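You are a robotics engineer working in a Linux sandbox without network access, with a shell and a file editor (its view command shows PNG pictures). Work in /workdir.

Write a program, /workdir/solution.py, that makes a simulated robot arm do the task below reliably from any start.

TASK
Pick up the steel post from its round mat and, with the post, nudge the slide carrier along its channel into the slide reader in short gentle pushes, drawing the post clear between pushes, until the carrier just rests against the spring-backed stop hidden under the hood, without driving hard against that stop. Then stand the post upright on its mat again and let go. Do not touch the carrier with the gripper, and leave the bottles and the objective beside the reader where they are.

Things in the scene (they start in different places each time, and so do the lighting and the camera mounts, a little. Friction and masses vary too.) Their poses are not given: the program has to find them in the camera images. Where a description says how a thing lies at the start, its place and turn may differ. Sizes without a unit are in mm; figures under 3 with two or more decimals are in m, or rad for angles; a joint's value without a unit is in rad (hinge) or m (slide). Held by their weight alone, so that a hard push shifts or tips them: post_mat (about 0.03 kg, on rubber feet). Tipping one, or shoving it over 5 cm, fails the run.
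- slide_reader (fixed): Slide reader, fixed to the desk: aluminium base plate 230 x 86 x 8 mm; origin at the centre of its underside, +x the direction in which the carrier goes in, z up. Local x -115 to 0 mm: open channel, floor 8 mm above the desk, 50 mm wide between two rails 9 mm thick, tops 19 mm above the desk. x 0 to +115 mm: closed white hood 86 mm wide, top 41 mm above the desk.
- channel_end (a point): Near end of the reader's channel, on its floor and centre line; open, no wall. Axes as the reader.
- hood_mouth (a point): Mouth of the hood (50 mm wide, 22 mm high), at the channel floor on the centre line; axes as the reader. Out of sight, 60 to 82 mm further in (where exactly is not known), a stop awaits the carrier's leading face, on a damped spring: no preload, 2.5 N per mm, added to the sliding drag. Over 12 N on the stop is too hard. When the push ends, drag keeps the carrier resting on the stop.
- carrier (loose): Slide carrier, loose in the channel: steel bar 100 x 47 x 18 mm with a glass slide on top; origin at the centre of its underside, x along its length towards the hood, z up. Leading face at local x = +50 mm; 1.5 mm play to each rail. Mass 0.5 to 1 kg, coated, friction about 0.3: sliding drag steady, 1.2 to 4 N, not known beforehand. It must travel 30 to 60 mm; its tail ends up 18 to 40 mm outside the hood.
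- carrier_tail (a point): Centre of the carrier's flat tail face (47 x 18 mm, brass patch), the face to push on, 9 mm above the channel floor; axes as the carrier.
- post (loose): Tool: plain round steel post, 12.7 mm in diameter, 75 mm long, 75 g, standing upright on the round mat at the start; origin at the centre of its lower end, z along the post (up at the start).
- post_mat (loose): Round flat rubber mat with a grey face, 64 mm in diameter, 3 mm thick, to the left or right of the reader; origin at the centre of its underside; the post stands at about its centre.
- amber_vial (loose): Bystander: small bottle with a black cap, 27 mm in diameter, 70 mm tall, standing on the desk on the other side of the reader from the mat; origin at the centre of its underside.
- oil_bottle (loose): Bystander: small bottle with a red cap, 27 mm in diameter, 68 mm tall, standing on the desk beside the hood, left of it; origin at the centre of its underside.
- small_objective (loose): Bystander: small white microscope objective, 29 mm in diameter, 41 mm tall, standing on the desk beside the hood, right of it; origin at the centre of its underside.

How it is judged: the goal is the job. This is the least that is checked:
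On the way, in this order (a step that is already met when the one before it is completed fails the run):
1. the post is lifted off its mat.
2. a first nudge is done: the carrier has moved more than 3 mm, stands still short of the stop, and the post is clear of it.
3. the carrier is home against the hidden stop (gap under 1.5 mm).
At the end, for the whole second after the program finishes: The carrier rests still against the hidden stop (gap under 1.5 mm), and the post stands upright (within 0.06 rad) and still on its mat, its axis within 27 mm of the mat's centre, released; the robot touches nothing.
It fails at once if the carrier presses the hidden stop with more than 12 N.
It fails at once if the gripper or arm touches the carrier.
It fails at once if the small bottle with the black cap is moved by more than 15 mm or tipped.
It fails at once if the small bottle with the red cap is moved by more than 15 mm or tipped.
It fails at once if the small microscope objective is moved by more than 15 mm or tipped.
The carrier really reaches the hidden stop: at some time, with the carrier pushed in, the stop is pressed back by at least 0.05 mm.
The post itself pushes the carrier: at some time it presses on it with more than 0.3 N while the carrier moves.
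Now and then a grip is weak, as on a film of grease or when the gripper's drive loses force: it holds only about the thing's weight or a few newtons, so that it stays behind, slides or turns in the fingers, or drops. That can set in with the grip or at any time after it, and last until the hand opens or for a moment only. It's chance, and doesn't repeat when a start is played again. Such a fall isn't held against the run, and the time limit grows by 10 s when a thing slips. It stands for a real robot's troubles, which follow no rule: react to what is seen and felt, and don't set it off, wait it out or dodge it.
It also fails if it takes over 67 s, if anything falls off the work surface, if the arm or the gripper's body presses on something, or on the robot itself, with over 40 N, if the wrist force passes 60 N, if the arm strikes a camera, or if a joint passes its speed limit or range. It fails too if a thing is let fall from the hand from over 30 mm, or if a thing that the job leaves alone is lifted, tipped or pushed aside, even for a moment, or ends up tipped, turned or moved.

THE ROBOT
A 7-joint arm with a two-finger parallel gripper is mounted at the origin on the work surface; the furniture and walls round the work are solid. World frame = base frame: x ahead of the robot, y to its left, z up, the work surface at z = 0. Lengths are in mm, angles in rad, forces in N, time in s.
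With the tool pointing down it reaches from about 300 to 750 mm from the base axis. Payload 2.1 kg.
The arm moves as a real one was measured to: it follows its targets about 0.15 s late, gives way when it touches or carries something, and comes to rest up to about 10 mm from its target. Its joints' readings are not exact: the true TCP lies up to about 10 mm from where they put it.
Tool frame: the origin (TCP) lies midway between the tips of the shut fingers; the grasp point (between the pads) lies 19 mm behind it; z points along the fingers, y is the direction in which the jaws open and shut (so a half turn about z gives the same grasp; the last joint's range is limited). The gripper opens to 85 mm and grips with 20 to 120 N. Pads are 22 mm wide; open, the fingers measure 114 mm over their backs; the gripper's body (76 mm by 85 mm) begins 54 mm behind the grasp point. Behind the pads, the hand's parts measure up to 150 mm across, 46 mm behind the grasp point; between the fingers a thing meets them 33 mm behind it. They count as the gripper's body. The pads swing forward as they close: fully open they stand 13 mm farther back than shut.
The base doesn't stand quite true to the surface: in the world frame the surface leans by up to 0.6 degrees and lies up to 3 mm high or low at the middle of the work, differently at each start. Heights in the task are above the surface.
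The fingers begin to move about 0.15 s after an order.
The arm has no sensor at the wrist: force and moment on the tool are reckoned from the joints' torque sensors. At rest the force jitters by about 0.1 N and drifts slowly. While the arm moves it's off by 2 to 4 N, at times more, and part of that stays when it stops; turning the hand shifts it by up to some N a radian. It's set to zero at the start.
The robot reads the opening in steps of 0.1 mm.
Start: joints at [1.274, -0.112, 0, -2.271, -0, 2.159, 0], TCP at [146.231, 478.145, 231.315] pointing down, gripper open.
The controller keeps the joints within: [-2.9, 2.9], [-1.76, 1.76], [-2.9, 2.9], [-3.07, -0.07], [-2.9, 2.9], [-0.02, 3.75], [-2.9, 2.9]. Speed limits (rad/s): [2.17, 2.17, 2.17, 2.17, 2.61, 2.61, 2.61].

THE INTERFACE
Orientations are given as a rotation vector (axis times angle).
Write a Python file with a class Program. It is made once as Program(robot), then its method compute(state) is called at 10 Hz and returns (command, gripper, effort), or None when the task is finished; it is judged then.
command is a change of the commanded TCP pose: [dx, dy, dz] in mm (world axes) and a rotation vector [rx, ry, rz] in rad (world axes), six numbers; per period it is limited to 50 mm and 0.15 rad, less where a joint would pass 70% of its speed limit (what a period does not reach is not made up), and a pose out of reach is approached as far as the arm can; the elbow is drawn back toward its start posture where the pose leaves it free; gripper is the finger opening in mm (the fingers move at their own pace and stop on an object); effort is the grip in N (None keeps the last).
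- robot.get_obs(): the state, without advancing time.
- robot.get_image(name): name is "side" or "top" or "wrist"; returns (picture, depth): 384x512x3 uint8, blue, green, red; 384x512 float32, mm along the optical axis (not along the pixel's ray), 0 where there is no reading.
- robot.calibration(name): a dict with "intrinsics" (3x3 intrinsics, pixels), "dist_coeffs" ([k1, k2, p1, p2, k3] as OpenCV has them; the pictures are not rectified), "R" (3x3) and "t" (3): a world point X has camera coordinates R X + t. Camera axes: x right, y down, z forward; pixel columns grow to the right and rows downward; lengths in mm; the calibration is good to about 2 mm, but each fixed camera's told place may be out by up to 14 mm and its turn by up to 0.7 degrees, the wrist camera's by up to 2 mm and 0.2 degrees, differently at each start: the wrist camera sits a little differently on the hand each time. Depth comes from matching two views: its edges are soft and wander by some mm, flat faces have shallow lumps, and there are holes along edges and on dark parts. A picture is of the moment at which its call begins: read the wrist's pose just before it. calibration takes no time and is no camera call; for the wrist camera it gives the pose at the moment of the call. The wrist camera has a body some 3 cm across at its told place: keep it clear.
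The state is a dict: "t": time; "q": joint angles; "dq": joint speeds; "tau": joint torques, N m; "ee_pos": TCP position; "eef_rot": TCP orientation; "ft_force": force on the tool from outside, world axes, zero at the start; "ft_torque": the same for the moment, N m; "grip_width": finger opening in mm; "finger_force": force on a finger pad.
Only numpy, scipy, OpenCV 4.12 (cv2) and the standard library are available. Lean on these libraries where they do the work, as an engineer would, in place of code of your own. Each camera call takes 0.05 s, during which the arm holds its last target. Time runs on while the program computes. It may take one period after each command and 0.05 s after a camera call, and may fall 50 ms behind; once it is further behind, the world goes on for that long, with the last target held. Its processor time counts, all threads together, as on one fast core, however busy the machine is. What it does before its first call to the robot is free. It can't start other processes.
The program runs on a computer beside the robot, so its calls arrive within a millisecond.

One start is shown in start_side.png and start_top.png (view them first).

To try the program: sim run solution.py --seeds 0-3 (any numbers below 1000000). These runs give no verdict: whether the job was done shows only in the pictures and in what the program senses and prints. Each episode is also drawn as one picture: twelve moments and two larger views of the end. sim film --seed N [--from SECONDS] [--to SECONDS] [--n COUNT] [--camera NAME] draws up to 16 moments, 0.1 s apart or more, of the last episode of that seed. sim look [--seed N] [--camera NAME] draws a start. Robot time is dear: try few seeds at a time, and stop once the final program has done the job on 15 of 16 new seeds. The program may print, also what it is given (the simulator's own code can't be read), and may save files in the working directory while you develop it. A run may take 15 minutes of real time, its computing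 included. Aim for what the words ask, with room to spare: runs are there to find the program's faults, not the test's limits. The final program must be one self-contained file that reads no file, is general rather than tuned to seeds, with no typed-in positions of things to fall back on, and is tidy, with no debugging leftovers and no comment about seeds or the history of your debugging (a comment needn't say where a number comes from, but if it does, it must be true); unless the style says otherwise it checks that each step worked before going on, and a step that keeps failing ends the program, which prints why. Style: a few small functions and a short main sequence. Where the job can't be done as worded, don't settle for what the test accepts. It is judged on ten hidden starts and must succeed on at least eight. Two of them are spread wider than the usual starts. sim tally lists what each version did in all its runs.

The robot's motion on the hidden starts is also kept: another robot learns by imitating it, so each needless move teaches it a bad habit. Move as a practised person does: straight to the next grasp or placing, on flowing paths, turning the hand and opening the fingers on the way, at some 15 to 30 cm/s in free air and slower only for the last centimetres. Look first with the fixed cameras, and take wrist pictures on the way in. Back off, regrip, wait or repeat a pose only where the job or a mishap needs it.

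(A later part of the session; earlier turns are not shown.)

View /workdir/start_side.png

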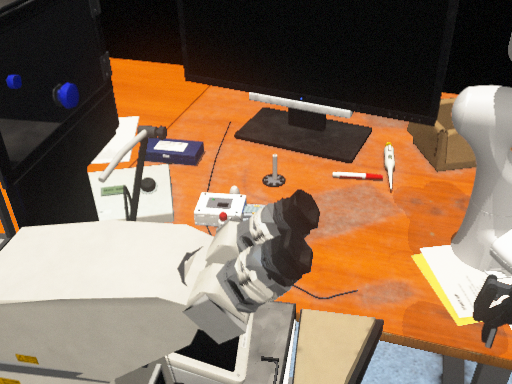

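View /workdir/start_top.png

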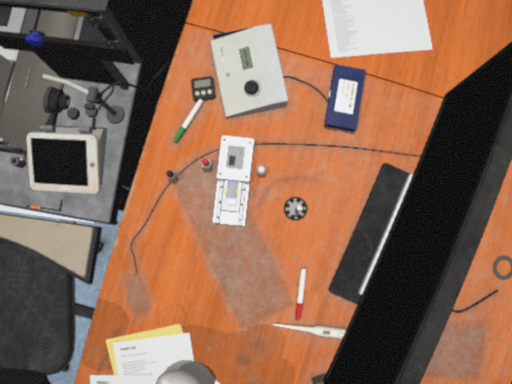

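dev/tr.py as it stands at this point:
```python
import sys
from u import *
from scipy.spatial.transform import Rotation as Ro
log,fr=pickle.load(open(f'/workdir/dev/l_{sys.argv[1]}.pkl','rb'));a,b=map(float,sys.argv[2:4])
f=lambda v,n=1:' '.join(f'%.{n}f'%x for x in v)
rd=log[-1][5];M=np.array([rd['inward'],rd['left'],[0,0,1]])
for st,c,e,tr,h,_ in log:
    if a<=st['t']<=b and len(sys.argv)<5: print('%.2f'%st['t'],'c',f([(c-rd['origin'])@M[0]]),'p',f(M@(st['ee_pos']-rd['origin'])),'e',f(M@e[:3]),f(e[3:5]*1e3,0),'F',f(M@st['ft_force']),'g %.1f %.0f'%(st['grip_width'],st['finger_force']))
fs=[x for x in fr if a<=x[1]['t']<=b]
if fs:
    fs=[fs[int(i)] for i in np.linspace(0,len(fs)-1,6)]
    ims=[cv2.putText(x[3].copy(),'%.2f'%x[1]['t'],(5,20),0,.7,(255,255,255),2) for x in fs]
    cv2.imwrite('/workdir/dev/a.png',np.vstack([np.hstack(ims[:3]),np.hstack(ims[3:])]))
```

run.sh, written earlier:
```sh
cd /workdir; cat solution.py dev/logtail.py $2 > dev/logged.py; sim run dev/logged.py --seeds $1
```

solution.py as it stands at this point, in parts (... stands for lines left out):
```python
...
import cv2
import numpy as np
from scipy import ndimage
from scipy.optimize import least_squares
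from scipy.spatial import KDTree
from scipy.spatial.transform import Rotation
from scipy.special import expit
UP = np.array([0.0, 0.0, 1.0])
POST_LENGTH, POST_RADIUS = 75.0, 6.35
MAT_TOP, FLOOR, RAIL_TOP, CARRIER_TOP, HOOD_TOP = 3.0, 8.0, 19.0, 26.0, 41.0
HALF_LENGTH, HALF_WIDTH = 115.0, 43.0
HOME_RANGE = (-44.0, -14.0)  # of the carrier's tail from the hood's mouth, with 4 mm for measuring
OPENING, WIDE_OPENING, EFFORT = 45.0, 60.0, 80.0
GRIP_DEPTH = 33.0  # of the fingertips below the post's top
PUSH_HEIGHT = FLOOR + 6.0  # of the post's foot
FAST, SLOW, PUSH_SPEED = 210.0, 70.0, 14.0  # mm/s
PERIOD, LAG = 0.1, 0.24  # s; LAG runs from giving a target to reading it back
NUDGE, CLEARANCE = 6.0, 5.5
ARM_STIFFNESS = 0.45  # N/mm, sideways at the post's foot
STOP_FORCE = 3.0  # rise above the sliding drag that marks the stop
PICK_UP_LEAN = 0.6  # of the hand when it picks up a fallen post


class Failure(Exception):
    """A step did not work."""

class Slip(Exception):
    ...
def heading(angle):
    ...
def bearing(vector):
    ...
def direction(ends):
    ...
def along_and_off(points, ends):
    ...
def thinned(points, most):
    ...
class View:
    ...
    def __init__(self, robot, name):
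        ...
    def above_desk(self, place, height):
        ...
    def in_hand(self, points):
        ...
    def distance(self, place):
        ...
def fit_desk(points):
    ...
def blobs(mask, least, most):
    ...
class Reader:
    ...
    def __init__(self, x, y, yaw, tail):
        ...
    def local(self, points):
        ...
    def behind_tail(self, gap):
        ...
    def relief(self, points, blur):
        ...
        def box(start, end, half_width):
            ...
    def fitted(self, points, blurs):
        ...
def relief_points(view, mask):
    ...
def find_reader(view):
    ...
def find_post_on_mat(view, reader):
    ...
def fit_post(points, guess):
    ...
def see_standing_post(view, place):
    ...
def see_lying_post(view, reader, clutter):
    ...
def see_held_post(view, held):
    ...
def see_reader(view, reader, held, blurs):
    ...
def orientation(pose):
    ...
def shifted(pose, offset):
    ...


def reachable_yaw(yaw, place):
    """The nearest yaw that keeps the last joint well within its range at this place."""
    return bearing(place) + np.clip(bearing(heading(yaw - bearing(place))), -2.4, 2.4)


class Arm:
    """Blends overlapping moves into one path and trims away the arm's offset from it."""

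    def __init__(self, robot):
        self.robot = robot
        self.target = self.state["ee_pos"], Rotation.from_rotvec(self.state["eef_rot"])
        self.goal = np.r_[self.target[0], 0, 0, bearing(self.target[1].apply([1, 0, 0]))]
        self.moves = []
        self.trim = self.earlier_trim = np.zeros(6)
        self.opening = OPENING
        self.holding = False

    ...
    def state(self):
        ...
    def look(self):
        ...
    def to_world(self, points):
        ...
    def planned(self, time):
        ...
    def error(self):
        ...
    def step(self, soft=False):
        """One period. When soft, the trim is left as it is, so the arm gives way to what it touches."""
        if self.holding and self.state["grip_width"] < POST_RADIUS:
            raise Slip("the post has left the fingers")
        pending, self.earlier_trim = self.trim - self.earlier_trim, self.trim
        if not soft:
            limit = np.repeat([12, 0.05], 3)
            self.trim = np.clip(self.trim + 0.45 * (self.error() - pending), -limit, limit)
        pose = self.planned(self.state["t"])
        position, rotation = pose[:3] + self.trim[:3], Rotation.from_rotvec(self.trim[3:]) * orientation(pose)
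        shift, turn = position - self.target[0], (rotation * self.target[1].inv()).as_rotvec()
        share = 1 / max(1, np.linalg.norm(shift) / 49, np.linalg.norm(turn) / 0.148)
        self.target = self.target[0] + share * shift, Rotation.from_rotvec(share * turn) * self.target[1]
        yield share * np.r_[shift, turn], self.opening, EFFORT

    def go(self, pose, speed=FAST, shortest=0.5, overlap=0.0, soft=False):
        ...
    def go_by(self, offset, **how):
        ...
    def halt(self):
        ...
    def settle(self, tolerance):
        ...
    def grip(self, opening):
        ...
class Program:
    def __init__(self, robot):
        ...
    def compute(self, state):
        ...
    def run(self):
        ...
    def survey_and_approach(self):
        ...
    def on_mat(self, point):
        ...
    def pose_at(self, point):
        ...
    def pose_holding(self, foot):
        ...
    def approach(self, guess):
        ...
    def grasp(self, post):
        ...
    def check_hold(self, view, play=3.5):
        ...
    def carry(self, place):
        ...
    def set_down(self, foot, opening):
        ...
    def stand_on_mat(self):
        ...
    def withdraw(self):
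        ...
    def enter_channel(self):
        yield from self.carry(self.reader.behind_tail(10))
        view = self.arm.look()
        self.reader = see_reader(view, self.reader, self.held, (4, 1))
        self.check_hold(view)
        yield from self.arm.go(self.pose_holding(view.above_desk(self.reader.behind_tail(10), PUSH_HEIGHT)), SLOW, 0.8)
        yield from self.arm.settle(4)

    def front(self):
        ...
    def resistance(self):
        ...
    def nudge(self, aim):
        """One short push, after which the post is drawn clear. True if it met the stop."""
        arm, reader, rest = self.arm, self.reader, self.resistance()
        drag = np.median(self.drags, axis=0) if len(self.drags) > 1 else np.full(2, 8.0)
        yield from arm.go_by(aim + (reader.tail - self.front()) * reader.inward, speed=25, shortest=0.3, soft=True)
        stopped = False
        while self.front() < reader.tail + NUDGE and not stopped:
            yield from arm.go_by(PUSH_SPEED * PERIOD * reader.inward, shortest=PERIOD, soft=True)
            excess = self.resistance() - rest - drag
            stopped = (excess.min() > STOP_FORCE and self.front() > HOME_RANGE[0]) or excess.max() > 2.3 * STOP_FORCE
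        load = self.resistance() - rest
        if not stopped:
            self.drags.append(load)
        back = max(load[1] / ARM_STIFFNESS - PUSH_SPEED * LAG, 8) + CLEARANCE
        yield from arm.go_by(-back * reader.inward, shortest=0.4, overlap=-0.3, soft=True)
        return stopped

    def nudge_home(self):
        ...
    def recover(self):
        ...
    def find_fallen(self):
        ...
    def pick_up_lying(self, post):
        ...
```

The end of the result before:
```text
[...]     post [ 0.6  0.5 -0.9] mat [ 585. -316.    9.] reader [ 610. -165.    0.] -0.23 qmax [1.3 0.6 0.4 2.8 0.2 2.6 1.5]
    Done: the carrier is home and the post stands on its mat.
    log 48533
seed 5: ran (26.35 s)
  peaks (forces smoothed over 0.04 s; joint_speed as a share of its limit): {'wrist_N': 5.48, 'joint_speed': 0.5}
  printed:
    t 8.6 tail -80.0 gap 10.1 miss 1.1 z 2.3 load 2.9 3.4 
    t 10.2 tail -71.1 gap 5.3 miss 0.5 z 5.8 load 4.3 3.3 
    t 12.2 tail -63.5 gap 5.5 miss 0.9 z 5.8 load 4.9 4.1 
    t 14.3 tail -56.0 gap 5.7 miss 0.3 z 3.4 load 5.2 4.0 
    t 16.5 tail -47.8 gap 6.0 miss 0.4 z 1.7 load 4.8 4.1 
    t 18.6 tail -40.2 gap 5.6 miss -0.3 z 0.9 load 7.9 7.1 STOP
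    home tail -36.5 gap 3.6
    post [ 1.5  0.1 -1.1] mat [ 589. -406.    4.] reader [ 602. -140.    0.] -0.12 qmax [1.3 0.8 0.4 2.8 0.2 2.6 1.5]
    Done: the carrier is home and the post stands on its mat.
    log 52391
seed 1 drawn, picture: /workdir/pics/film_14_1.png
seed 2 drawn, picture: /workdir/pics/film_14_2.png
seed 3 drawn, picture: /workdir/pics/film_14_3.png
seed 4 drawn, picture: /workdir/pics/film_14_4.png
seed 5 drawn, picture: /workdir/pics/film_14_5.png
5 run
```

```bash
cd /workdir; python3 dev/tr.py 43779 3.3 10.2; echo; python3 dev/tr.py 43779 24.8 31
```

View /workdir/pics/film_14_2.png

```text
3.35 c -13.4 p -18.1 163.0 79.2 e -0.2 0.8 0.3 -1 -5 F 1.8 -0.8 2.0 g 45.0 0
3.45 c -13.3 p -19.5 162.5 69.7 e 1.1 1.0 -0.5 -2 -2 F 1.4 -0.6 1.6 g 45.0 0
3.55 c -12.9 p -19.8 163.7 60.9 e 1.5 -0.2 -0.8 -3 1 F 1.0 -1.3 2.1 g 45.0 0
3.65 c -12.4 p -19.4 164.7 53.5 e 1.1 -1.2 -0.3 -2 3 F 1.1 -0.8 2.1 g 45.0 0
3.75 c -12.2 p -19.1 164.8 48.4 e 0.8 -1.3 1.2 -2 5 F 0.4 -0.6 2.0 g 45.0 0
3.85 c -12.2 p -18.7 164.5 46.7 e 0.4 -1.0 2.5 -4 5 F 0.2 -0.3 2.6 g 45.0 0
3.95 c -12.2 p -18.0 164.4 46.8 e -0.3 -0.9 2.4 -7 6 F 0.1 -0.4 2.4 g 39.0 0
4.05 c -12.2 p -17.5 164.8 46.8 e -0.8 -1.3 2.3 -10 7 F 0.3 -0.8 2.1 g 24.3 0
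4.15 c -12.2 p -17.4 165.4 46.7 e -1.0 -1.9 2.5 -13 6 F -1.7 -2.3 6.9 g 10.7 78
4.30 c -12.7 p -16.9 165.4 46.7 e -1.4 -1.9 2.4 -16 6 F -3.1 -1.8 7.6 g 10.7 78
4.40 c -13.1 p -16.4 165.4 47.0 e -1.9 -1.9 3.3 -16 7 F 0.3 -0.9 1.1 g 10.7 78
4.50 c -13.8 p -13.6 165.7 49.4 e -4.8 -2.2 7.0 -13 13 F -0.1 0.4 -0.7 g 10.7 78
4.60 c -15.6 p -9.0 165.9 56.7 e -9.4 -2.4 9.5 -9 25 F 0.8 0.3 -1.2 g 10.7 78
4.75 c -21.0 p -7.4 166.1 75.6 e -11.0 -2.6 7.8 -7 29 F 1.6 0.5 -1.7 g 10.7 78
4.85 c -28.1 p -9.9 164.5 88.9 e -8.9 -2.2 5.0 -7 22 F 1.9 1.0 -2.1 g 10.7 78
4.95 c -36.7 p -14.2 158.2 102.0 e -7.6 -2.9 -0.7 -6 11 F 2.1 1.8 -0.8 g 10.7 78
5.05 c -46.5 p -21.9 145.3 108.9 e -5.2 -2.0 -5.4 -3 0 F 1.8 2.4 -0.3 g 10.7 78
5.15 c -56.4 p -32.6 126.9 108.5 e -1.6 0.4 -5.2 3 -11 F 1.8 1.4 0.0 g 10.7 78
5.25 c -65.6 p -45.7 105.6 104.6 e 3.4 2.9 -1.6 7 -27 F 0.7 1.2 -0.7 g 10.7 78
5.35 c -73.1 p -58.3 84.0 101.5 e 7.1 4.1 1.3 8 -40 F -0.4 1.4 -0.4 g 10.7 78
5.45 c -79.2 p -67.6 63.4 100.6 e 7.2 3.9 1.9 5 -40 F 0.1 1.7 -1.1 g 10.7 78
5.55 c -84.5 p -74.7 44.3 101.1 e 5.5 2.8 1.1 1 -30 F 0.1 1.0 -0.7 g 10.7 78
5.65 c -89.0 p -81.0 27.3 102.1 e 3.8 1.5 -0.1 -1 -17 F 0.6 1.2 -0.5 g 10.7 78
5.75 c -92.0 p -86.7 13.2 102.8 e 2.8 0.2 -1.1 -3 -6 F 0.4 0.1 -0.5 g 10.7 78
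5.90 c -92.9 p -92.4 0.3 103.3 e 2.1 -1.6 -1.8 -3 5 F -0.1 0.6 0.3 g 10.7 78
6.00 c -92.6 p -93.8 -1.9 102.8 e 2.2 -2.0 -2.0 -3 8 F 0.8 1.1 0.4 g 10.7 78
6.10 c -92.4 p -95.1 -1.8 101.0 e 3.3 -1.8 -4.2 -3 9 F 0.9 0.9 0.9 g 10.7 78
6.20 c -91.9 p -96.8 -0.6 97.4 e 4.5 -2.3 -7.3 -2 10 F 1.1 0.1 1.9 g 10.7 78
6.30 c -91.0 p -98.1 -0.3 90.3 e 5.3 -1.9 -8.4 2 9 F 1.4 -1.0 1.6 g 10.7 78
6.40 c -89.8 p -98.6 -0.9 80.1 e 5.2 -0.5 -6.8 7 5 F 0.9 -0.4 1.2 g 10.7 78
6.50 c -88.6 p -98.7 -1.1 68.3 e 4.7 0.4 -2.9 10 2 F -0.7 -0.8 0.1 g 10.7 78
6.60 c -87.4 p -98.5 -0.7 57.8 e 4.0 0.6 1.4 11 -0 F -1.0 -0.4 -0.2 g 10.7 78
6.70 c -86.2 p -96.7 -0.5 51.5 e 2.0 0.7 4.2 10 -1 F -0.7 -0.2 -0.6 g 10.7 78
6.80 c -85.8 p -93.9 -0.8 50.3 e -0.9 1.0 5.1 7 1 F -0.4 -0.1 -1.2 g 10.7 78
6.90 c -86.4 p -91.0 -1.4 51.8 e -3.8 1.6 3.6 6 6 F -0.7 0.3 -1.1 g 10.7 78
7.00 c -87.8 p -89.5 -1.9 52.6 e -5.3 2.1 2.8 5 9 F -0.9 0.4 -1.0 g 10.7 78
7.10 c -89.6 p -89.4 -1.8 52.6 e -5.4 2.1 2.8 4 9 F -1.1 0.2 -1.2 g 10.7 78
7.20 c -91.2 p -89.4 -1.4 52.5 e -5.4 1.6 2.9 2 9 F -1.2 0.2 -1.0 g 10.7 78
7.30 c -92.9 p -89.3 -0.9 52.4 e -5.4 1.1 3.0 2 9 F -1.1 -0.1 -0.9 g 10.7 78
7.40 c -94.6 p -89.3 -0.5 52.4 e -5.5 0.8 3.1 1 9 F -1.0 0.1 -0.9 g 10.7 78
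7.50 c -96.3 p -89.2 -0.4 52.5 e -5.5 0.6 2.9 -0 9 F -1.0 -0.0 -1.0 g 10.7 78
7.60 c -98.0 p -89.5 -0.2 53.0 e -5.2 0.4 2.5 -1 10 F -0.7 -0.1 -1.1 g 10.7 78
7.75 c -96.8 p -91.3 0.5 54.2 e -3.5 -0.3 1.3 -4 8 F 0.2 -0.4 -1.9 g 10.7 78
7.85 c -94.6 p -91.4 0.9 55.1 e -2.9 -0.6 0.4 -5 9 F 0.0 -0.2 -2.0 g 10.7 78
7.95 c -93.3 p -90.9 1.4 55.7 e -1.3 -1.0 0.3 -6 10 F -0.2 -0.6 -2.0 g 10.7 78
8.05 c -91.9 p -90.7 1.9 55.9 e 0.3 -1.6 0.6 -6 11 F -0.2 -0.6 -1.9 g 10.7 78
8.15 c -90.5 p -89.9 2.2 56.3 e 0.7 -1.9 0.2 -7 12 F -0.6 -0.7 -1.7 g 10.7 78
8.25 c -89.1 p -88.7 2.3 57.0 e 0.9 -1.9 -0.5 -7 14 F -1.1 -0.3 -1.7 g 10.7 78
8.35 c -87.7 p -87.5 2.5 57.8 e 1.1 -2.1 -1.3 -8 15 F -1.2 -0.3 -1.8 g 10.7 78
8.45 c -86.3 p -86.4 2.7 58.6 e 1.4 -2.2 -2.0 -8 16 F -0.8 -0.3 -2.0 g 10.7 78
8.55 c -84.9 p -85.3 2.9 59.3 e 1.7 -2.4 -2.8 -9 17 F -1.1 -0.6 -2.0 g 10.7 78
8.65 c -83.5 p -85.0 3.1 59.7 e 2.9 -2.7 -3.2 -10 16 F -1.7 -1.0 -2.1 g 10.7 78
8.75 c -82.1 p -84.9 3.3 60.0 e 4.1 -2.8 -3.5 -11 14 F -2.1 -1.1 -2.6 g 10.7 78
8.85 c -80.7 p -84.8 3.5 60.3 e 5.4 -3.0 -3.8 -12 13 F -2.3 -1.2 -2.5 g 10.7 78
8.95 c -79.3 p -84.4 3.7 60.8 e 6.4 -3.3 -4.3 -13 12 F -2.1 -1.0 -2.9 g 10.7 78
9.05 c -77.9 p -83.4 4.1 61.5 e 6.8 -3.6 -4.9 -13 12 F -2.2 -1.0 -2.6 g 10.7 78
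9.15 c -76.5 p -82.2 4.3 62.0 e 7.0 -3.8 -5.5 -14 13 F -2.4 -1.0 -2.6 g 10.7 78
9.25 c -75.1 p -81.0 4.4 62.2 e 7.2 -4.0 -5.6 -14 13 F -2.5 -1.0 -2.5 g 10.7 78
9.35 c -73.7 p -79.6 4.5 62.2 e 7.2 -4.0 -5.6 -14 13 F -2.7 -0.8 -1.7 g 10.7 78
9.45 c -72.3 p -78.2 4.5 62.2 e 7.2 -4.0 -5.6 -15 13 F -3.2 -0.9 -1.2 g 10.7 78
9.55 c -74.8 p -76.9 4.5 62.2 e 7.3 -4.0 -5.6 -15 13 F -3.2 -1.0 -1.0 g 10.7 78
9.65 c -80.2 p -76.6 4.4 62.0 e 6.5 -4.0 -5.5 -15 12 F -2.7 -0.7 -0.6 g 10.7 78
9.75 c -85.7 p -77.0 4.0 61.8 e 2.3 -3.6 -5.3 -16 12 F -1.0 -0.6 -0.3 g 10.7 78
9.85 c -88.1 p -79.7 3.4 60.3 e -0.8 -3.0 -3.7 -17 8 F 0.4 -0.4 -0.3 g 10.7 78
9.95 c -88.1 p -83.5 3.2 58.0 e -1.0 -2.8 -1.5 -18 1 F 0.6 -0.6 -1.2 g 10.7 78
10.05 c -88.1 p -85.2 3.3 57.0 e 0.3 -2.9 -0.5 -19 -1 F 0.9 -0.9 -0.8 g 10.7 78
10.15 c -88.1 p -85.2 3.6 57.0 e 0.3 -3.2 -0.4 -19 -2 F 1.0 -1.1 -1.0 g 10.7 78

24.80 c -18.9 p -30.9 -1.6 58.7 e 13.3 -4.0 -5.2 -24 -4 F -5.8 -0.2 0.4 g 10.7 78
24.90 c -17.5 p -30.5 -1.7 58.7 e 14.3 -4.0 -5.2 -24 -4 F -6.5 -0.4 0.9 g 10.7 78
25.00 c -16.1 p -30.1 -1.8 58.8 e 15.4 -3.9 -5.2 -24 -5 F -7.0 -0.4 1.0 g 10.7 78
25.10 c -14.7 p -29.8 -1.8 58.8 e 16.4 -3.8 -5.2 -24 -7 F -7.6 -0.3 1.1 g 10.7 78
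25.20 c -17.4 p -29.4 -1.9 58.8 e 17.5 -3.8 -5.2 -24 -10 F -8.0 -0.5 1.3 g 10.7 78
25.30 c -23.5 p -29.5 -1.9 58.7 e 17.0 -3.8 -5.2 -24 -11 F -7.2 -0.5 0.9 g 10.7 78
25.40 c -29.5 p -29.9 -1.8 58.5 e 12.2 -3.9 -5.0 -25 -11 F -3.7 -0.3 0.2 g 10.7 78
25.50 c -32.2 p -30.9 -1.6 57.8 e 6.9 -4.1 -4.2 -25 -13 F -1.0 -0.5 0.2 g 10.7 78
25.60 c -32.2 p -32.2 -1.4 57.0 e 3.7 -4.3 -3.4 -25 -16 F 0.6 -0.8 0.4 g 10.7 78
25.70 c -32.2 p -32.8 -1.2 56.6 e 3.8 -4.4 -3.0 -26 -17 F 0.7 -0.8 0.3 g 10.7 78
25.80 c -32.2 p -32.8 -1.2 56.5 e 3.8 -4.4 -3.0 -26 -17 F 0.9 -0.7 0.3 g 10.7 78
25.95 c -30.5 p -32.8 -1.2 56.5 e 3.8 -4.4 -3.0 -26 -17 F 0.9 -0.7 0.2 g 10.7 78
26.05 c -29.6 p -31.9 -1.7 56.8 e 2.9 -4.0 -2.4 -24 -14 F 0.6 -0.5 0.0 g 10.7 78
26.15 c -28.7 p -31.3 -2.5 57.7 e 2.3 -3.2 1.8 -19 -12 F -2.5 -0.2 -1.5 g 10.7 78
26.25 c -28.1 p -30.5 -3.6 60.9 e 1.5 -2.1 6.6 -12 -8 F -4.5 -0.6 -3.5 g 10.7 78
26.40 c -27.8 p -27.7 -5.6 72.5 e -1.3 -0.1 9.3 -2 7 F -1.0 -0.4 -3.5 g 10.7 78
26.50 c -27.8 p -22.2 -6.6 85.7 e -6.8 2.2 4.6 4 29 F -0.3 -1.6 -3.1 g 10.7 78
26.60 c -29.6 p -20.5 -2.4 98.9 e -8.0 4.9 -2.3 5 35 F -0.8 -4.4 -2.1 g 10.7 78
26.70 c -30.8 p -21.2 10.7 106.9 e -6.5 3.9 -8.0 2 29 F -0.5 -4.6 -0.1 g 10.7 78
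26.80 c -31.3 p -22.8 30.5 107.6 e -3.7 0.1 -8.5 -1 16 F -0.2 -2.9 0.8 g 10.7 78
26.90 c -30.8 p -25.2 53.0 104.9 e -0.1 -3.6 -5.5 -3 5 F -0.1 -2.6 0.3 g 10.7 78
27.00 c -29.0 p -26.9 74.9 102.9 e 3.0 -4.9 -3.1 -4 -1 F -0.3 -1.3 -1.4 g 10.7 78
27.10 c -26.5 p -27.1 94.9 102.5 e 4.6 -4.0 -2.3 -3 -3 F -0.1 -1.6 -1.1 g 10.7 78
27.20 c -23.8 p -27.5 113.0 102.6 e 6.3 -1.9 -2.0 -1 -3 F 0.6 -1.6 -1.5 g 10.7 78
27.30 c -20.7 p -27.2 129.4 102.9 e 7.3 0.0 -2.0 -0 -2 F -0.6 -1.6 -0.5 g 10.7 78
27.40 c -17.8 p -25.0 143.7 103.4 e 6.2 1.2 -2.2 0 0 F -0.6 -1.5 -0.5 g 10.7 78
27.55 c -16.3 p -20.7 157.7 102.7 e 2.8 1.9 -1.2 1 3 F -0.4 -1.5 -0.1 g 10.7 78
27.65 c -15.6 p -19.2 160.2 100.6 e 1.5 2.1 -0.0 1 1 F -0.3 -1.6 1.0 g 10.7 78
27.75 c -15.3 p -19.6 160.5 96.1 e 1.9 1.8 -0.7 1 -6 F 0.6 -0.5 1.5 g 10.7 78
27.85 c -14.7 p -21.9 160.5 88.6 e 4.2 1.8 -1.6 2 -19 F 0.5 -0.8 1.1 g 10.7 78
27.95 c -13.1 p -23.8 160.8 79.0 e 6.1 1.6 -2.0 3 -29 F 0.3 -0.2 1.1 g 10.7 78
28.05 c -11.1 p -23.2 161.6 68.1 e 5.4 0.8 -1.5 2 -29 F 0.6 0.3 -0.2 g 10.7 78
28.15 c -9.6 p -21.3 162.2 57.3 e 3.5 0.2 0.1 2 -23 F 1.2 0.6 0.6 g 10.7 78
28.25 c -8.7 p -19.1 162.5 48.7 e 1.3 -0.1 2.1 1 -15 F -0.2 -0.2 0.2 g 10.7 78
28.35 c -8.7 p -17.1 162.7 46.4 e -0.7 -0.3 1.9 1 -9 F -0.5 -0.2 1.1 g 10.7 78
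28.45 c -8.7 p -15.5 162.9 46.8 e -2.4 -0.4 0.8 1 -3 F -0.5 -0.4 -0.1 g 10.7 78
28.55 c -8.7 p -15.1 162.7 46.3 e -2.7 -0.3 0.1 2 -2 F -1.8 -0.4 4.9 g 10.7 79
28.65 c -8.7 p -15.1 162.8 46.3 e -2.7 -0.4 -1.1 2 -2 F -1.8 -0.7 5.2 g 10.7 79
28.75 c -8.7 p -15.1 162.8 46.0 e -2.7 -0.3 -1.3 3 -1 F -0.1 -0.5 0.9 g 16.5 0
28.85 c -8.7 p -14.9 162.5 45.1 e -3.0 -0.0 -0.3 3 -1 F 0.3 -0.4 1.5 g 31.4 0
28.95 c -8.7 p -14.8 162.2 44.4 e -3.1 0.2 0.4 4 -0 F 0.3 -0.2 1.4 g 46.3 0
29.05 c -10.1 p -14.7 162.1 44.3 e -3.2 0.3 0.5 5 0 F 0.4 -0.1 1.5 g 59.6 0
29.15 c -10.9 p -14.6 162.2 44.3 e -3.2 0.3 1.5 5 0 F 0.2 -0.2 1.2 g 60.0 0
29.25 c -12.0 p -13.3 162.4 45.4 e -4.5 0.0 6.0 5 3 F -0.5 -0.4 -0.3 g 60.0 0
29.35 c -13.6 p -9.7 162.5 50.8 e -8.1 -0.3 9.6 4 14 F -0.7 0.1 -2.0 g 60.0 0
29.45 c -16.5 p -5.7 162.5 62.1 e -12.2 -0.4 9.6 4 28 F -0.4 -0.5 -1.3 g 60.0 0
29.55 c -20.7 p -5.4 161.8 77.7 e -12.5 0.2 6.0 6 31 F -0.1 -0.1 -1.7 g 60.0 0
29.65 c -24.4 p -8.0 160.6 94.4 e -9.8 1.2 0.4 10 26 F 0.5 -0.4 -1.1 g 60.0 0
29.75 c -27.2 p -12.2 159.8 108.4 e -5.7 1.9 -4.7 12 17 F 0.2 -0.3 -0.3 g 60.0 0
```

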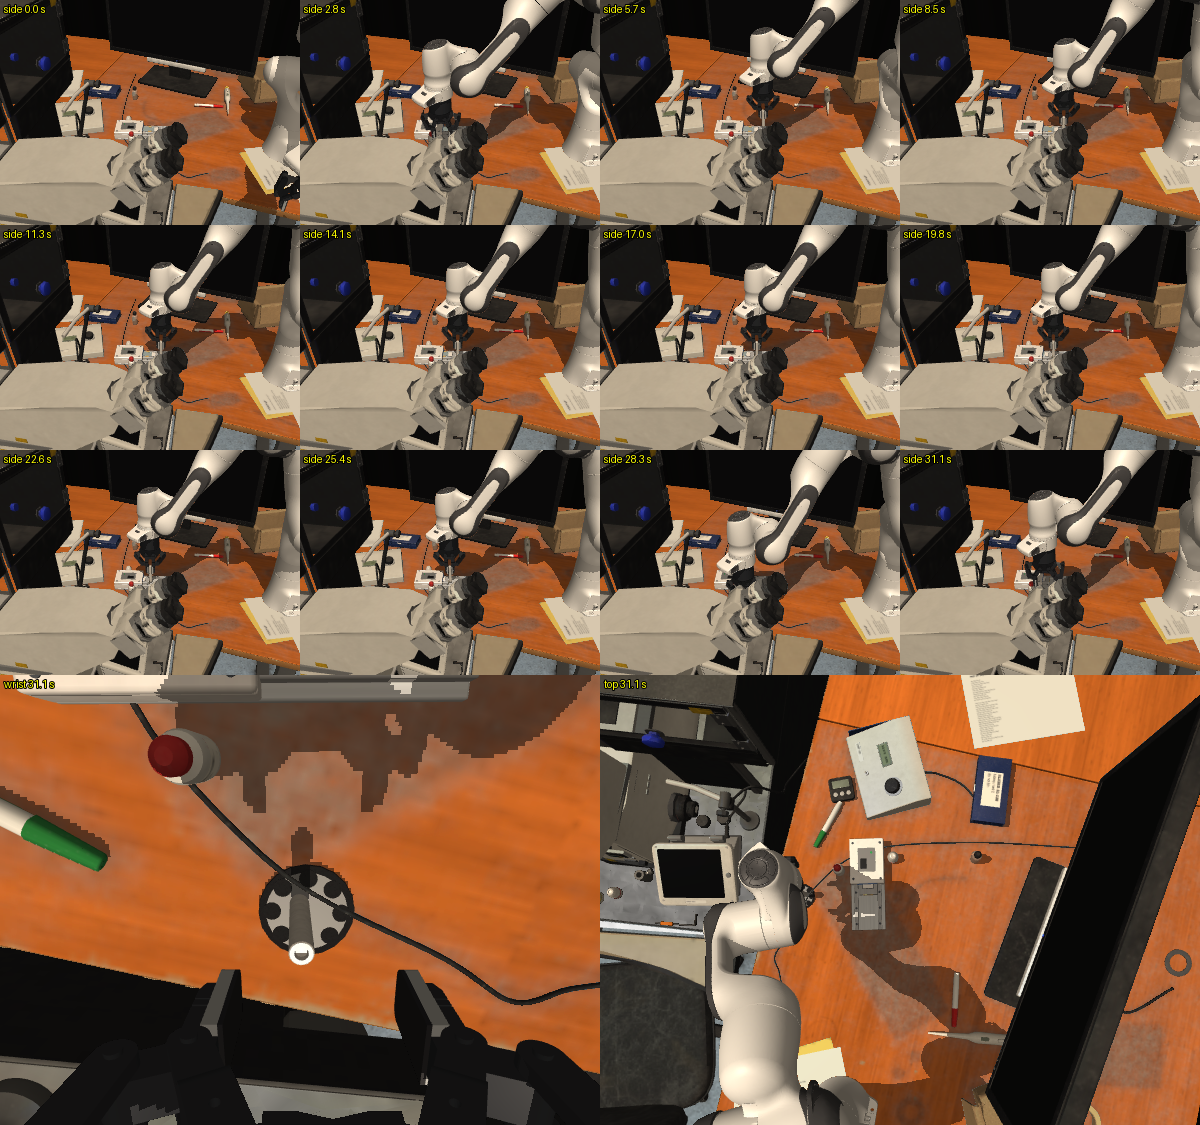

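```bash
cd /workdir; cat > dev/ed.py <<'E'
s=open('solution.py').read()
def rep(a,b):
    global s
    assert s.count(a)==1,a; s=s.replace(a,b)
rep('FLOOR + 6.0','FLOOR + 8.0')
rep('STOP_FORCE = 3.0  # rise above the sliding drag that marks the stop','STOP_FORCE, JAM_FORCE = 2.5, 6.0  # above the sliding drag: the stop is met; no push goes further')
rep('2.3 * STOP_FORCE','JAM_FORCE')
rep('np.full(2, 8.0)','np.full(2, 6.0)')
rep('''        self.opening = OPENING
        self.holding''','''        self.rising = 0.0  # from -1 after going down to 1 after going up
        self.opening = OPENING
        self.holding''')
rep('''        if not soft:
            limit''','''        pose = self.planned(self.state["t"])
        if not soft:
            self.rising = np.clip(self.rising + (pose - self.planned(self.state["t"] - PERIOD))[2] / 4, -1, 1)
            limit''')
rep('''        pose = self.planned(self.state["t"])
        position, rotation = pose[:3] + self.trim[:3], Rotation.from_rotvec(self.trim[3:]) * orientation(pose)
''','''        offset = self.trim + self.rising * friction_offset(pose)
        position, rotation = pose[:3] + offset[:3], Rotation.from_rotvec(offset[3:]) * orientation(pose)
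''')
rep('''class Arm:''','''def friction_offset(pose):
    """The shift and turn that make up for the joints' friction while the hand rises."""
    outward = heading(bearing(pose))
    return np.r_[2 * UP - 5 * outward, 0.016 * np.cross(UP, outward)]


class Arm:''')
rep('''8) + CLEARANCE
        yield from arm.go_by(-back * reader.inward, shortest=0.4, overlap=-0.3, soft=True)''','''8) + CLEARANCE * (3 if stopped else 1)
        yield from arm.go_by(-back * reader.inward, speed=SLOW, shortest=0.4, overlap=-0.3, soft=True)''')
rep('''PUSH_HEIGHT)), SLOW, 0.8)
        yield from self.arm.settle(4)''','''PUSH_HEIGHT)), SLOW, 0.8)
        yield from self.arm.settle(5)''')
open('solution.py','w').write(s)
E
python3 dev/ed.py; bash dev/run.sh 6-11 | tee dev/out.txt; k=$(grep -m1 ' log ' dev/out.txt | awk '{print $2}'); python3 dev/tr.py $k 3.3 9
```

```text
seed 6: ran (30.61 s, 0.06 s of it while the program computed)
  peaks (forces smoothed over 0.04 s; joint_speed as a share of its limit): {'wrist_N': 8.18, 'joint_speed': 0.38}
  printed:
    t 7.9 tail -76.9 gap 12.6 miss 1.3 z 1.0 load 4.4 4.7 
    t 9.6 tail -67.8 gap 5.5 miss 3.0 z 5.4 load 5.5 3.7 
    t 11.8 tail -59.0 gap 4.6 miss 1.8 z 3.2 load 4.0 4.2 
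    t 13.9 tail -51.6 gap 4.4 miss 1.0 z 1.6 load 4.0 4.5 
    t 16.2 tail -43.9 gap 4.4 miss 0.3 z 0.9 load 4.3 4.6 
    t 18.4 tail -35.8 gap 4.6 miss 0.0 z 0.5 load 3.6 4.6 
    t 20.7 tail -27.8 gap 4.7 miss -0.1 z 0.4 load 4.8 4.7 
    t 22.9 tail -20.2 gap 4.4 miss -0.6 z -0.1 load 8.0 7.2 STOP
    home tail -19.9 gap 13.6
    post [ 0.9  0.4 -0.2] mat [ 443. -290.   10.] reader [ 538. -111.    0.] 0.29 qmax [1.3 0.8 0.5 2.9 0.3 2.6 1. ]
    Done: the carrier is home and the post stands on its mat.
    log 88597
seed 7: ran (32.62 s, 0.07 s of it while the program computed)
  peaks (forces smoothed over 0.04 s; joint_speed as a share of its limit): {'wrist_N': 6.71, 'joint_speed': 0.38}
  printed:
    Slip: the grip has lost its force.
    recover at 7.0 [ 0.1 -0.   0.3  0.1 -0.   0.2] 12.068999999999999 18.092386722564697
    t 13.0 tail -70.6 gap 7.3 miss 0.2 z 1.6 load 2.7 3.2 
    t 14.9 tail -62.4 gap 6.2 miss -0.2 z -1.5 load 4.9 4.0 
    t 17.1 tail -53.8 gap 6.4 miss -0.8 z -0.7 load 4.8 4.1 
    t 19.2 tail -45.7 gap 6.1 miss -1.0 z -0.2 load 4.9 4.1 
    t 21.4 tail -37.6 gap 6.2 miss -1.6 z -0.2 load 5.5 5.5 
    t 23.7 tail -31.9 gap 3.9 miss -1.6 z -0.9 load 7.8 6.8 STOP
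    home tail -32.2 gap 12.4
    post [ 0.9  1.9 -0.4] mat [ 453. -315.    7.] reader [ 576. -197.    0.] -0.33 qmax [1.3 0.7 0.4 2.9 0.2 2.6 1.6]
    Done: the carrier is home and the post stands on its mat.
    log 80697
seed 8: ran (30.82 s, 0.07 s of it while the program computed)
  peaks (forces smoothed over 0.04 s; joint_speed as a share of its limit): {'wrist_N': 5.88, 'joint_speed': 0.35}
  printed:
    t 8.3 tail -76.2 gap 10.0 miss 2.3 z 0.9 load 2.9 3.6 
    t 9.9 tail -67.4 gap 6.3 miss 4.4 z 5.6 load 4.3 2.9 
    t 11.9 tail -60.4 gap 6.1 miss 2.3 z 3.3 load 4.4 3.5 
    t 13.9 tail -52.5 gap 5.7 miss 0.2 z 1.8 load 4.2 4.1 
    t 16.1 tail -45.0 gap 5.2 miss -0.9 z 1.0 load 5.1 4.4 
    t 18.3 tail -36.6 gap 4.7 miss -1.4 z 0.6 load 5.3 4.6 
    t 20.6 tail -28.7 gap 4.3 miss -1.4 z 0.2 load 5.7 4.7 
    t 22.8 tail -22.0 gap 3.8 miss -1.0 z -0.4 load 7.3 6.7 STOP
    home tail -22.1 gap 13.8
    post [ 1.3  0.1 -0.9] mat [ 541. -332.    8.] reader [ 558. -181.    0.] 0.05 qmax [1.3 0.6 0.4 2.8 0.2 2.6 1.1]
    Done: the carrier is home and the post stands on its mat.
    log 61666
seed 9: ran (27.37 s, 0.07 s of it while the program computed)
  peaks (forces smoothed over 0.04 s; joint_speed as a share of its limit): {'wrist_N': 6.76, 'joint_speed': 0.3}
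  printed:
    t 7.1 tail -69.1 gap 5.9 miss 1.8 z -0.0 load 3.6 2.5 
    t 8.9 tail -61.5 gap 6.0 miss -2.7 z 4.3 load 4.1 3.1 
    t 11.0 tail -53.0 gap 5.9 miss -1.1 z 2.4 load 3.8 3.6 
    t 13.0 tail -45.3 gap 5.9 miss -0.2 z 1.1 load 4.3 3.8 
    t 15.1 tail -37.5 gap 5.9 miss 0.2 z 0.9 load 4.3 4.1 
    t 17.2 tail -30.0 gap 5.6 miss -0.1 z 0.4 load 7.2 5.4 
    t 19.6 tail -25.1 gap 2.9 miss -0.8 z -0.7 load 7.4 6.0 STOP
    home tail -24.9 gap 12.6
    post [ 3.  -1.4 -0.6] mat [513.  29.   5.] reader [ 495. -302.    0.] -0.33 qmax [1.3 0.3 0.5 2.6 0.2 2.6 2. ]
    Done: the carrier is home and the post stands on its mat.
    log 46255
seed 10: ran (31.12 s, 0.07 s of it while the program computed)
  peaks (forces smoothed over 0.04 s; joint_speed as a share of its limit): {'wrist_N': 5.48, 'joint_speed': 0.39}
  printed:
    Slip: the grip has lost its force.
    recover at 6.3 [-0.2  0.5 -0.   0.3  0.5 -0.1] 12.366999999999999 8.900936096906662
    t 13.5 tail -70.8 gap 8.9 miss 1.0 z 1.4 load 2.7 3.2 
    t 15.0 tail -62.9 gap 7.0 miss 0.3 z 6.4 load 3.8 3.1 
    t 17.0 tail -54.2 gap 7.0 miss 0.2 z 3.4 load 4.3 3.4 
    t 19.0 tail -46.3 gap 7.1 miss -0.2 z 1.7 load 3.7 3.6 
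    t 21.1 tail -39.1 gap 6.5 miss -0.1 z 1.0 load 3.8 3.7 
    t 23.2 tail -30.6 gap 6.4 miss -0.3 z 0.6 load 6.9 6.4 STOP
    home tail -28.8 gap 14.6
    post [ 2.7  0.6 -0.8] mat [ 488. -389.    7.] reader [ 526. -200.    0.] -0.31 qmax [1.3 0.7 0.5 2.9 0.2 2.6 1.5]
    Done: the carrier is home and the post stands on its mat.
    log 63829
seed 11: ran (26.51 s, 0.06 s of it while the program computed)
  peaks (forces smoothed over 0.04 s; joint_speed as a share of its limit): {'wrist_N': 9.06, 'joint_speed': 0.4}
  printed:
    t 8.3 tail -79.0 gap 9.0 miss 2.3 z 1.4 load 4.1 3.1 
    t 9.8 tail -70.8 gap 6.9 miss 1.8 z 6.4 load 3.2 3.1 
    t 11.8 tail -62.9 gap 6.8 miss 1.1 z 3.8 load 4.4 3.4 
    t 13.8 tail -54.7 gap 6.6 miss -0.2 z 2.2 load 4.8 3.8 
    t 16.0 tail -45.9 gap 6.4 miss -1.4 z 1.2 load 5.1 4.0 
    t 18.1 tail -37.8 gap 6.1 miss -1.5 z 0.7 load 7.3 6.4 STOP
    home tail -35.1 gap 14.5
    post [ 1.9  0.5 -1. ] mat [ 528. -381.    5.] reader [ 543. -212.    0.] -0.15 qmax [1.3 0.7 0.5 2.8 0.2 2.6 1.3]
    Done: the carrier is home and the post stands on its mat.
    log 66024
seed 6 drawn, picture: /workdir/pics/film_20_6.png
seed 7 drawn, picture: /workdir/pics/film_20_7.png
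seed 8 drawn, picture: /workdir/pics/film_20_8.png
seed 9 drawn, picture: /workdir/pics/film_20_9.png
seed 10 drawn, picture: /workdir/pics/film_20_10.png
seed 11 drawn, picture: /workdir/pics/film_20_11.png
6 run
3.31 c -141.7 p -151.0 -44.2 186.0 e -0.4 2.6 3.1 13 -16 F -1.7 -7.9 -0.1 g 45.0 0
3.41 c -140.6 p -149.7 -63.6 185.3 e -0.2 1.3 2.0 6 -13 F -2.4 -7.2 0.3 g 45.0 0
3.51 c -139.5 p -148.7 -80.9 182.7 e 0.2 -0.1 -0.2 -0 -9 F -2.5 -6.8 1.2 g 45.0 0
3.61 c -138.5 p -147.9 -96.2 176.8 e 0.6 -1.3 -1.5 -4 -6 F -3.8 -7.6 1.2 g 45.0 0
3.71 c -137.5 p -147.4 -110.3 167.8 e 1.2 -1.6 -1.6 -6 -5 F -4.4 -6.6 1.0 g 45.0 0
3.81 c -136.5 p -146.8 -122.7 156.6 e 1.5 -1.1 -0.7 -5 -6 F -4.2 -7.7 1.1 g 45.0 0
3.91 c -135.6 p -145.6 -132.6 144.5 e 0.9 -0.4 0.7 -3 -8 F -4.1 -6.7 0.1 g 45.0 0
4.01 c -135.2 p -143.9 -139.8 132.6 e -0.2 0.2 2.2 -2 -10 F -4.3 -6.9 0.2 g 45.0 0
4.16 c -135.6 p -142.2 -145.4 117.8 e -1.6 1.6 3.2 -0 -13 F -4.0 -7.9 1.2 g 45.0 0
4.26 c -136.1 p -141.3 -146.3 111.2 e -2.5 2.4 2.0 -0 -12 F -4.2 -7.8 1.6 g 45.0 0
4.36 c -136.9 p -140.6 -146.6 104.0 e -3.2 2.6 -0.3 -1 -11 F -3.9 -8.0 1.9 g 45.0 0
4.46 c -137.8 p -140.9 -146.0 95.1 e -2.7 1.9 -0.8 -1 -9 F -4.0 -8.7 1.0 g 45.0 0
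4.56 c -138.5 p -142.0 -145.1 84.8 e -1.6 0.8 -0.6 -2 -7 F -3.7 -8.7 1.5 g 45.0 0
4.66 c -138.9 p -143.1 -144.3 74.1 e -0.3 -0.0 -0.3 -2 -4 F -4.8 -8.8 1.6 g 45.0 0
4.76 c -138.9 p -143.8 -143.9 64.0 e 0.4 -0.4 0.2 -2 -2 F -5.5 -8.4 1.4 g 45.0 0
4.86 c -138.7 p -143.8 -144.2 55.9 e 0.4 -0.2 0.8 -1 0 F -4.8 -7.6 0.7 g 45.0 0
4.96 c -138.6 p -143.4 -144.6 50.9 e -0.1 0.3 1.7 0 2 F -5.0 -7.7 0.6 g 45.0 0
5.06 c -138.6 p -142.7 -144.7 49.6 e -0.8 0.4 2.7 -0 5 F -5.5 -7.5 1.4 g 45.0 0
5.16 c -138.6 p -142.0 -145.0 49.4 e -1.5 0.6 2.8 -1 8 F -5.8 -7.7 0.7 g 39.0 0
5.26 c -138.6 p -141.6 -144.9 49.2 e -1.8 0.5 3.1 -3 10 F -6.0 -7.8 0.9 g 24.3 0
5.36 c -138.6 p -141.2 -144.9 49.0 e -2.3 0.5 3.2 -5 12 F -6.9 -7.1 3.4 g 10.7 78
5.51 c -142.2 p -140.9 -145.1 49.0 e -2.6 0.8 3.2 -7 14 F -7.5 -6.3 4.3 g 10.7 78
5.61 c -146.8 p -140.7 -145.3 49.5 e -2.7 1.0 3.9 -7 15 F -6.3 -7.5 -0.6 g 10.7 78
5.71 c -147.8 p -140.9 -145.3 52.9 e -2.5 1.0 6.5 -4 12 F -4.7 -7.7 -2.8 g 10.7 78
5.81 c -148.5 p -141.2 -144.7 62.8 e -2.3 0.3 6.5 -4 7 F -5.3 -7.6 -3.2 g 10.7 78
5.96 c -148.3 p -141.2 -144.3 85.0 e -2.2 -0.0 1.5 -5 6 F -3.9 -7.7 -2.6 g 10.7 78
6.06 c -146.5 p -141.8 -142.6 97.7 e -1.4 -0.7 -0.7 -6 5 F -3.9 -7.6 -2.7 g 10.7 78
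6.16 c -143.0 p -140.3 -137.9 108.2 e -0.9 0.6 -3.9 -8 1 F -4.0 -9.1 -0.9 g 10.7 78
6.26 c -138.2 p -137.0 -128.0 112.4 e -0.8 1.2 -5.9 -10 -3 F -3.9 -9.1 0.8 g 10.7 78
6.36 c -132.7 p -133.8 -112.8 110.0 e 0.5 -0.1 -3.8 -13 -12 F -4.2 -9.1 -0.2 g 10.7 78
6.46 c -126.3 p -130.5 -94.2 105.5 e 2.5 -2.5 0.3 -18 -26 F -5.3 -10.3 -1.1 g 10.7 78
6.56 c -119.2 p -125.5 -75.1 102.6 e 3.2 -3.9 2.9 -19 -35 F -5.6 -9.2 -1.8 g 10.7 78
6.66 c -112.4 p -118.4 -57.5 101.9 e 2.1 -3.4 3.2 -13 -32 F -4.9 -8.5 -1.8 g 10.7 78
6.76 c -106.8 p -111.5 -41.1 102.6 e 0.8 -2.2 2.1 -6 -22 F -3.9 -9.0 -1.7 g 10.7 78
6.86 c -102.6 p -105.9 -26.3 103.8 e 0.3 -1.2 0.6 1 -11 F -4.0 -8.4 -1.2 g 10.7 78
6.96 c -99.8 p -101.9 -13.7 104.7 e 0.7 -0.5 -0.6 5 -2 F -3.7 -8.5 -0.8 g 10.7 78
7.11 c -96.4 p -99.0 -1.9 105.3 e 1.9 0.5 -1.5 8 6 F -5.2 -8.0 -0.4 g 10.7 78
7.21 c -91.7 p -98.2 -0.6 104.8 e 1.9 1.5 -1.7 10 13 F -5.3 -9.2 -0.1 g 10.7 78
7.31 c -90.8 p -97.1 -1.3 103.3 e 1.1 2.3 -3.9 14 23 F -5.1 -8.0 1.5 g 10.7 78
7.41 c -90.1 p -96.9 -1.4 98.9 e 1.1 2.3 -5.7 16 27 F -4.7 -8.3 2.2 g 10.7 78
7.51 c -89.2 p -97.1 -0.5 91.1 e 1.9 1.5 -5.4 15 23 F -4.3 -8.5 2.1 g 10.7 78
7.61 c -88.2 p -97.8 0.8 80.7 e 3.0 0.3 -2.9 14 15 F -4.0 -8.2 1.7 g 10.7 78
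7.71 c -86.9 p -98.0 1.7 70.5 e 3.6 -0.5 -0.1 13 8 F -3.6 -7.0 1.6 g 10.7 78
7.81 c -85.6 p -96.8 1.3 62.9 e 2.7 -0.1 1.8 12 2 F -3.9 -7.2 0.6 g 10.7 78
7.96 c -84.3 p -93.6 -0.3 57.9 e -0.3 1.6 3.4 11 -2 F -4.5 -6.8 0.8 g 10.7 78
8.06 c -81.2 p -91.6 -1.2 58.0 e -1.8 2.4 3.3 11 -0 F -5.3 -6.8 0.1 g 10.7 78
8.16 c -77.5 p -89.2 -1.4 59.2 e -1.7 2.8 2.2 11 3 F -6.1 -7.3 -0.3 g 10.7 78
8.26 c -74.4 p -85.9 -1.2 60.3 e -1.4 2.8 1.2 12 7 F -5.4 -7.7 -1.0 g 10.7 78
8.36 c -73.0 p -82.4 -1.1 60.7 e -1.4 2.8 0.9 12 10 F -8.3 -7.0 0.4 g 10.7 78
8.46 c -71.6 p -81.3 -1.1 59.8 e -0.3 2.9 1.9 12 9 F -7.3 -7.2 0.1 g 10.7 78
8.56 c -70.2 p -80.6 -1.3 59.1 e 0.2 3.1 2.7 11 9 F -7.2 -7.0 0.6 g 10.7 78
8.66 c -68.8 p -79.3 -1.5 58.9 e 0.2 3.3 2.8 11 9 F -7.2 -6.7 -0.1 g 10.7 78
8.76 c -67.4 p -77.7 -1.6 58.9 e 0.0 3.4 2.9 11 10 F -7.2 -6.8 0.1 g 10.7 78
8.86 c -66.0 p -76.0 -1.6 58.9 e -0.2 3.5 2.9 12 11 F -7.5 -7.0 0.0 g 10.7 78
8.96 c -68.1 p -74.5 -1.8 58.9 e -0.3 3.6 2.9 12 12 F -7.2 -6.8 0.1 g 10.7 78
```

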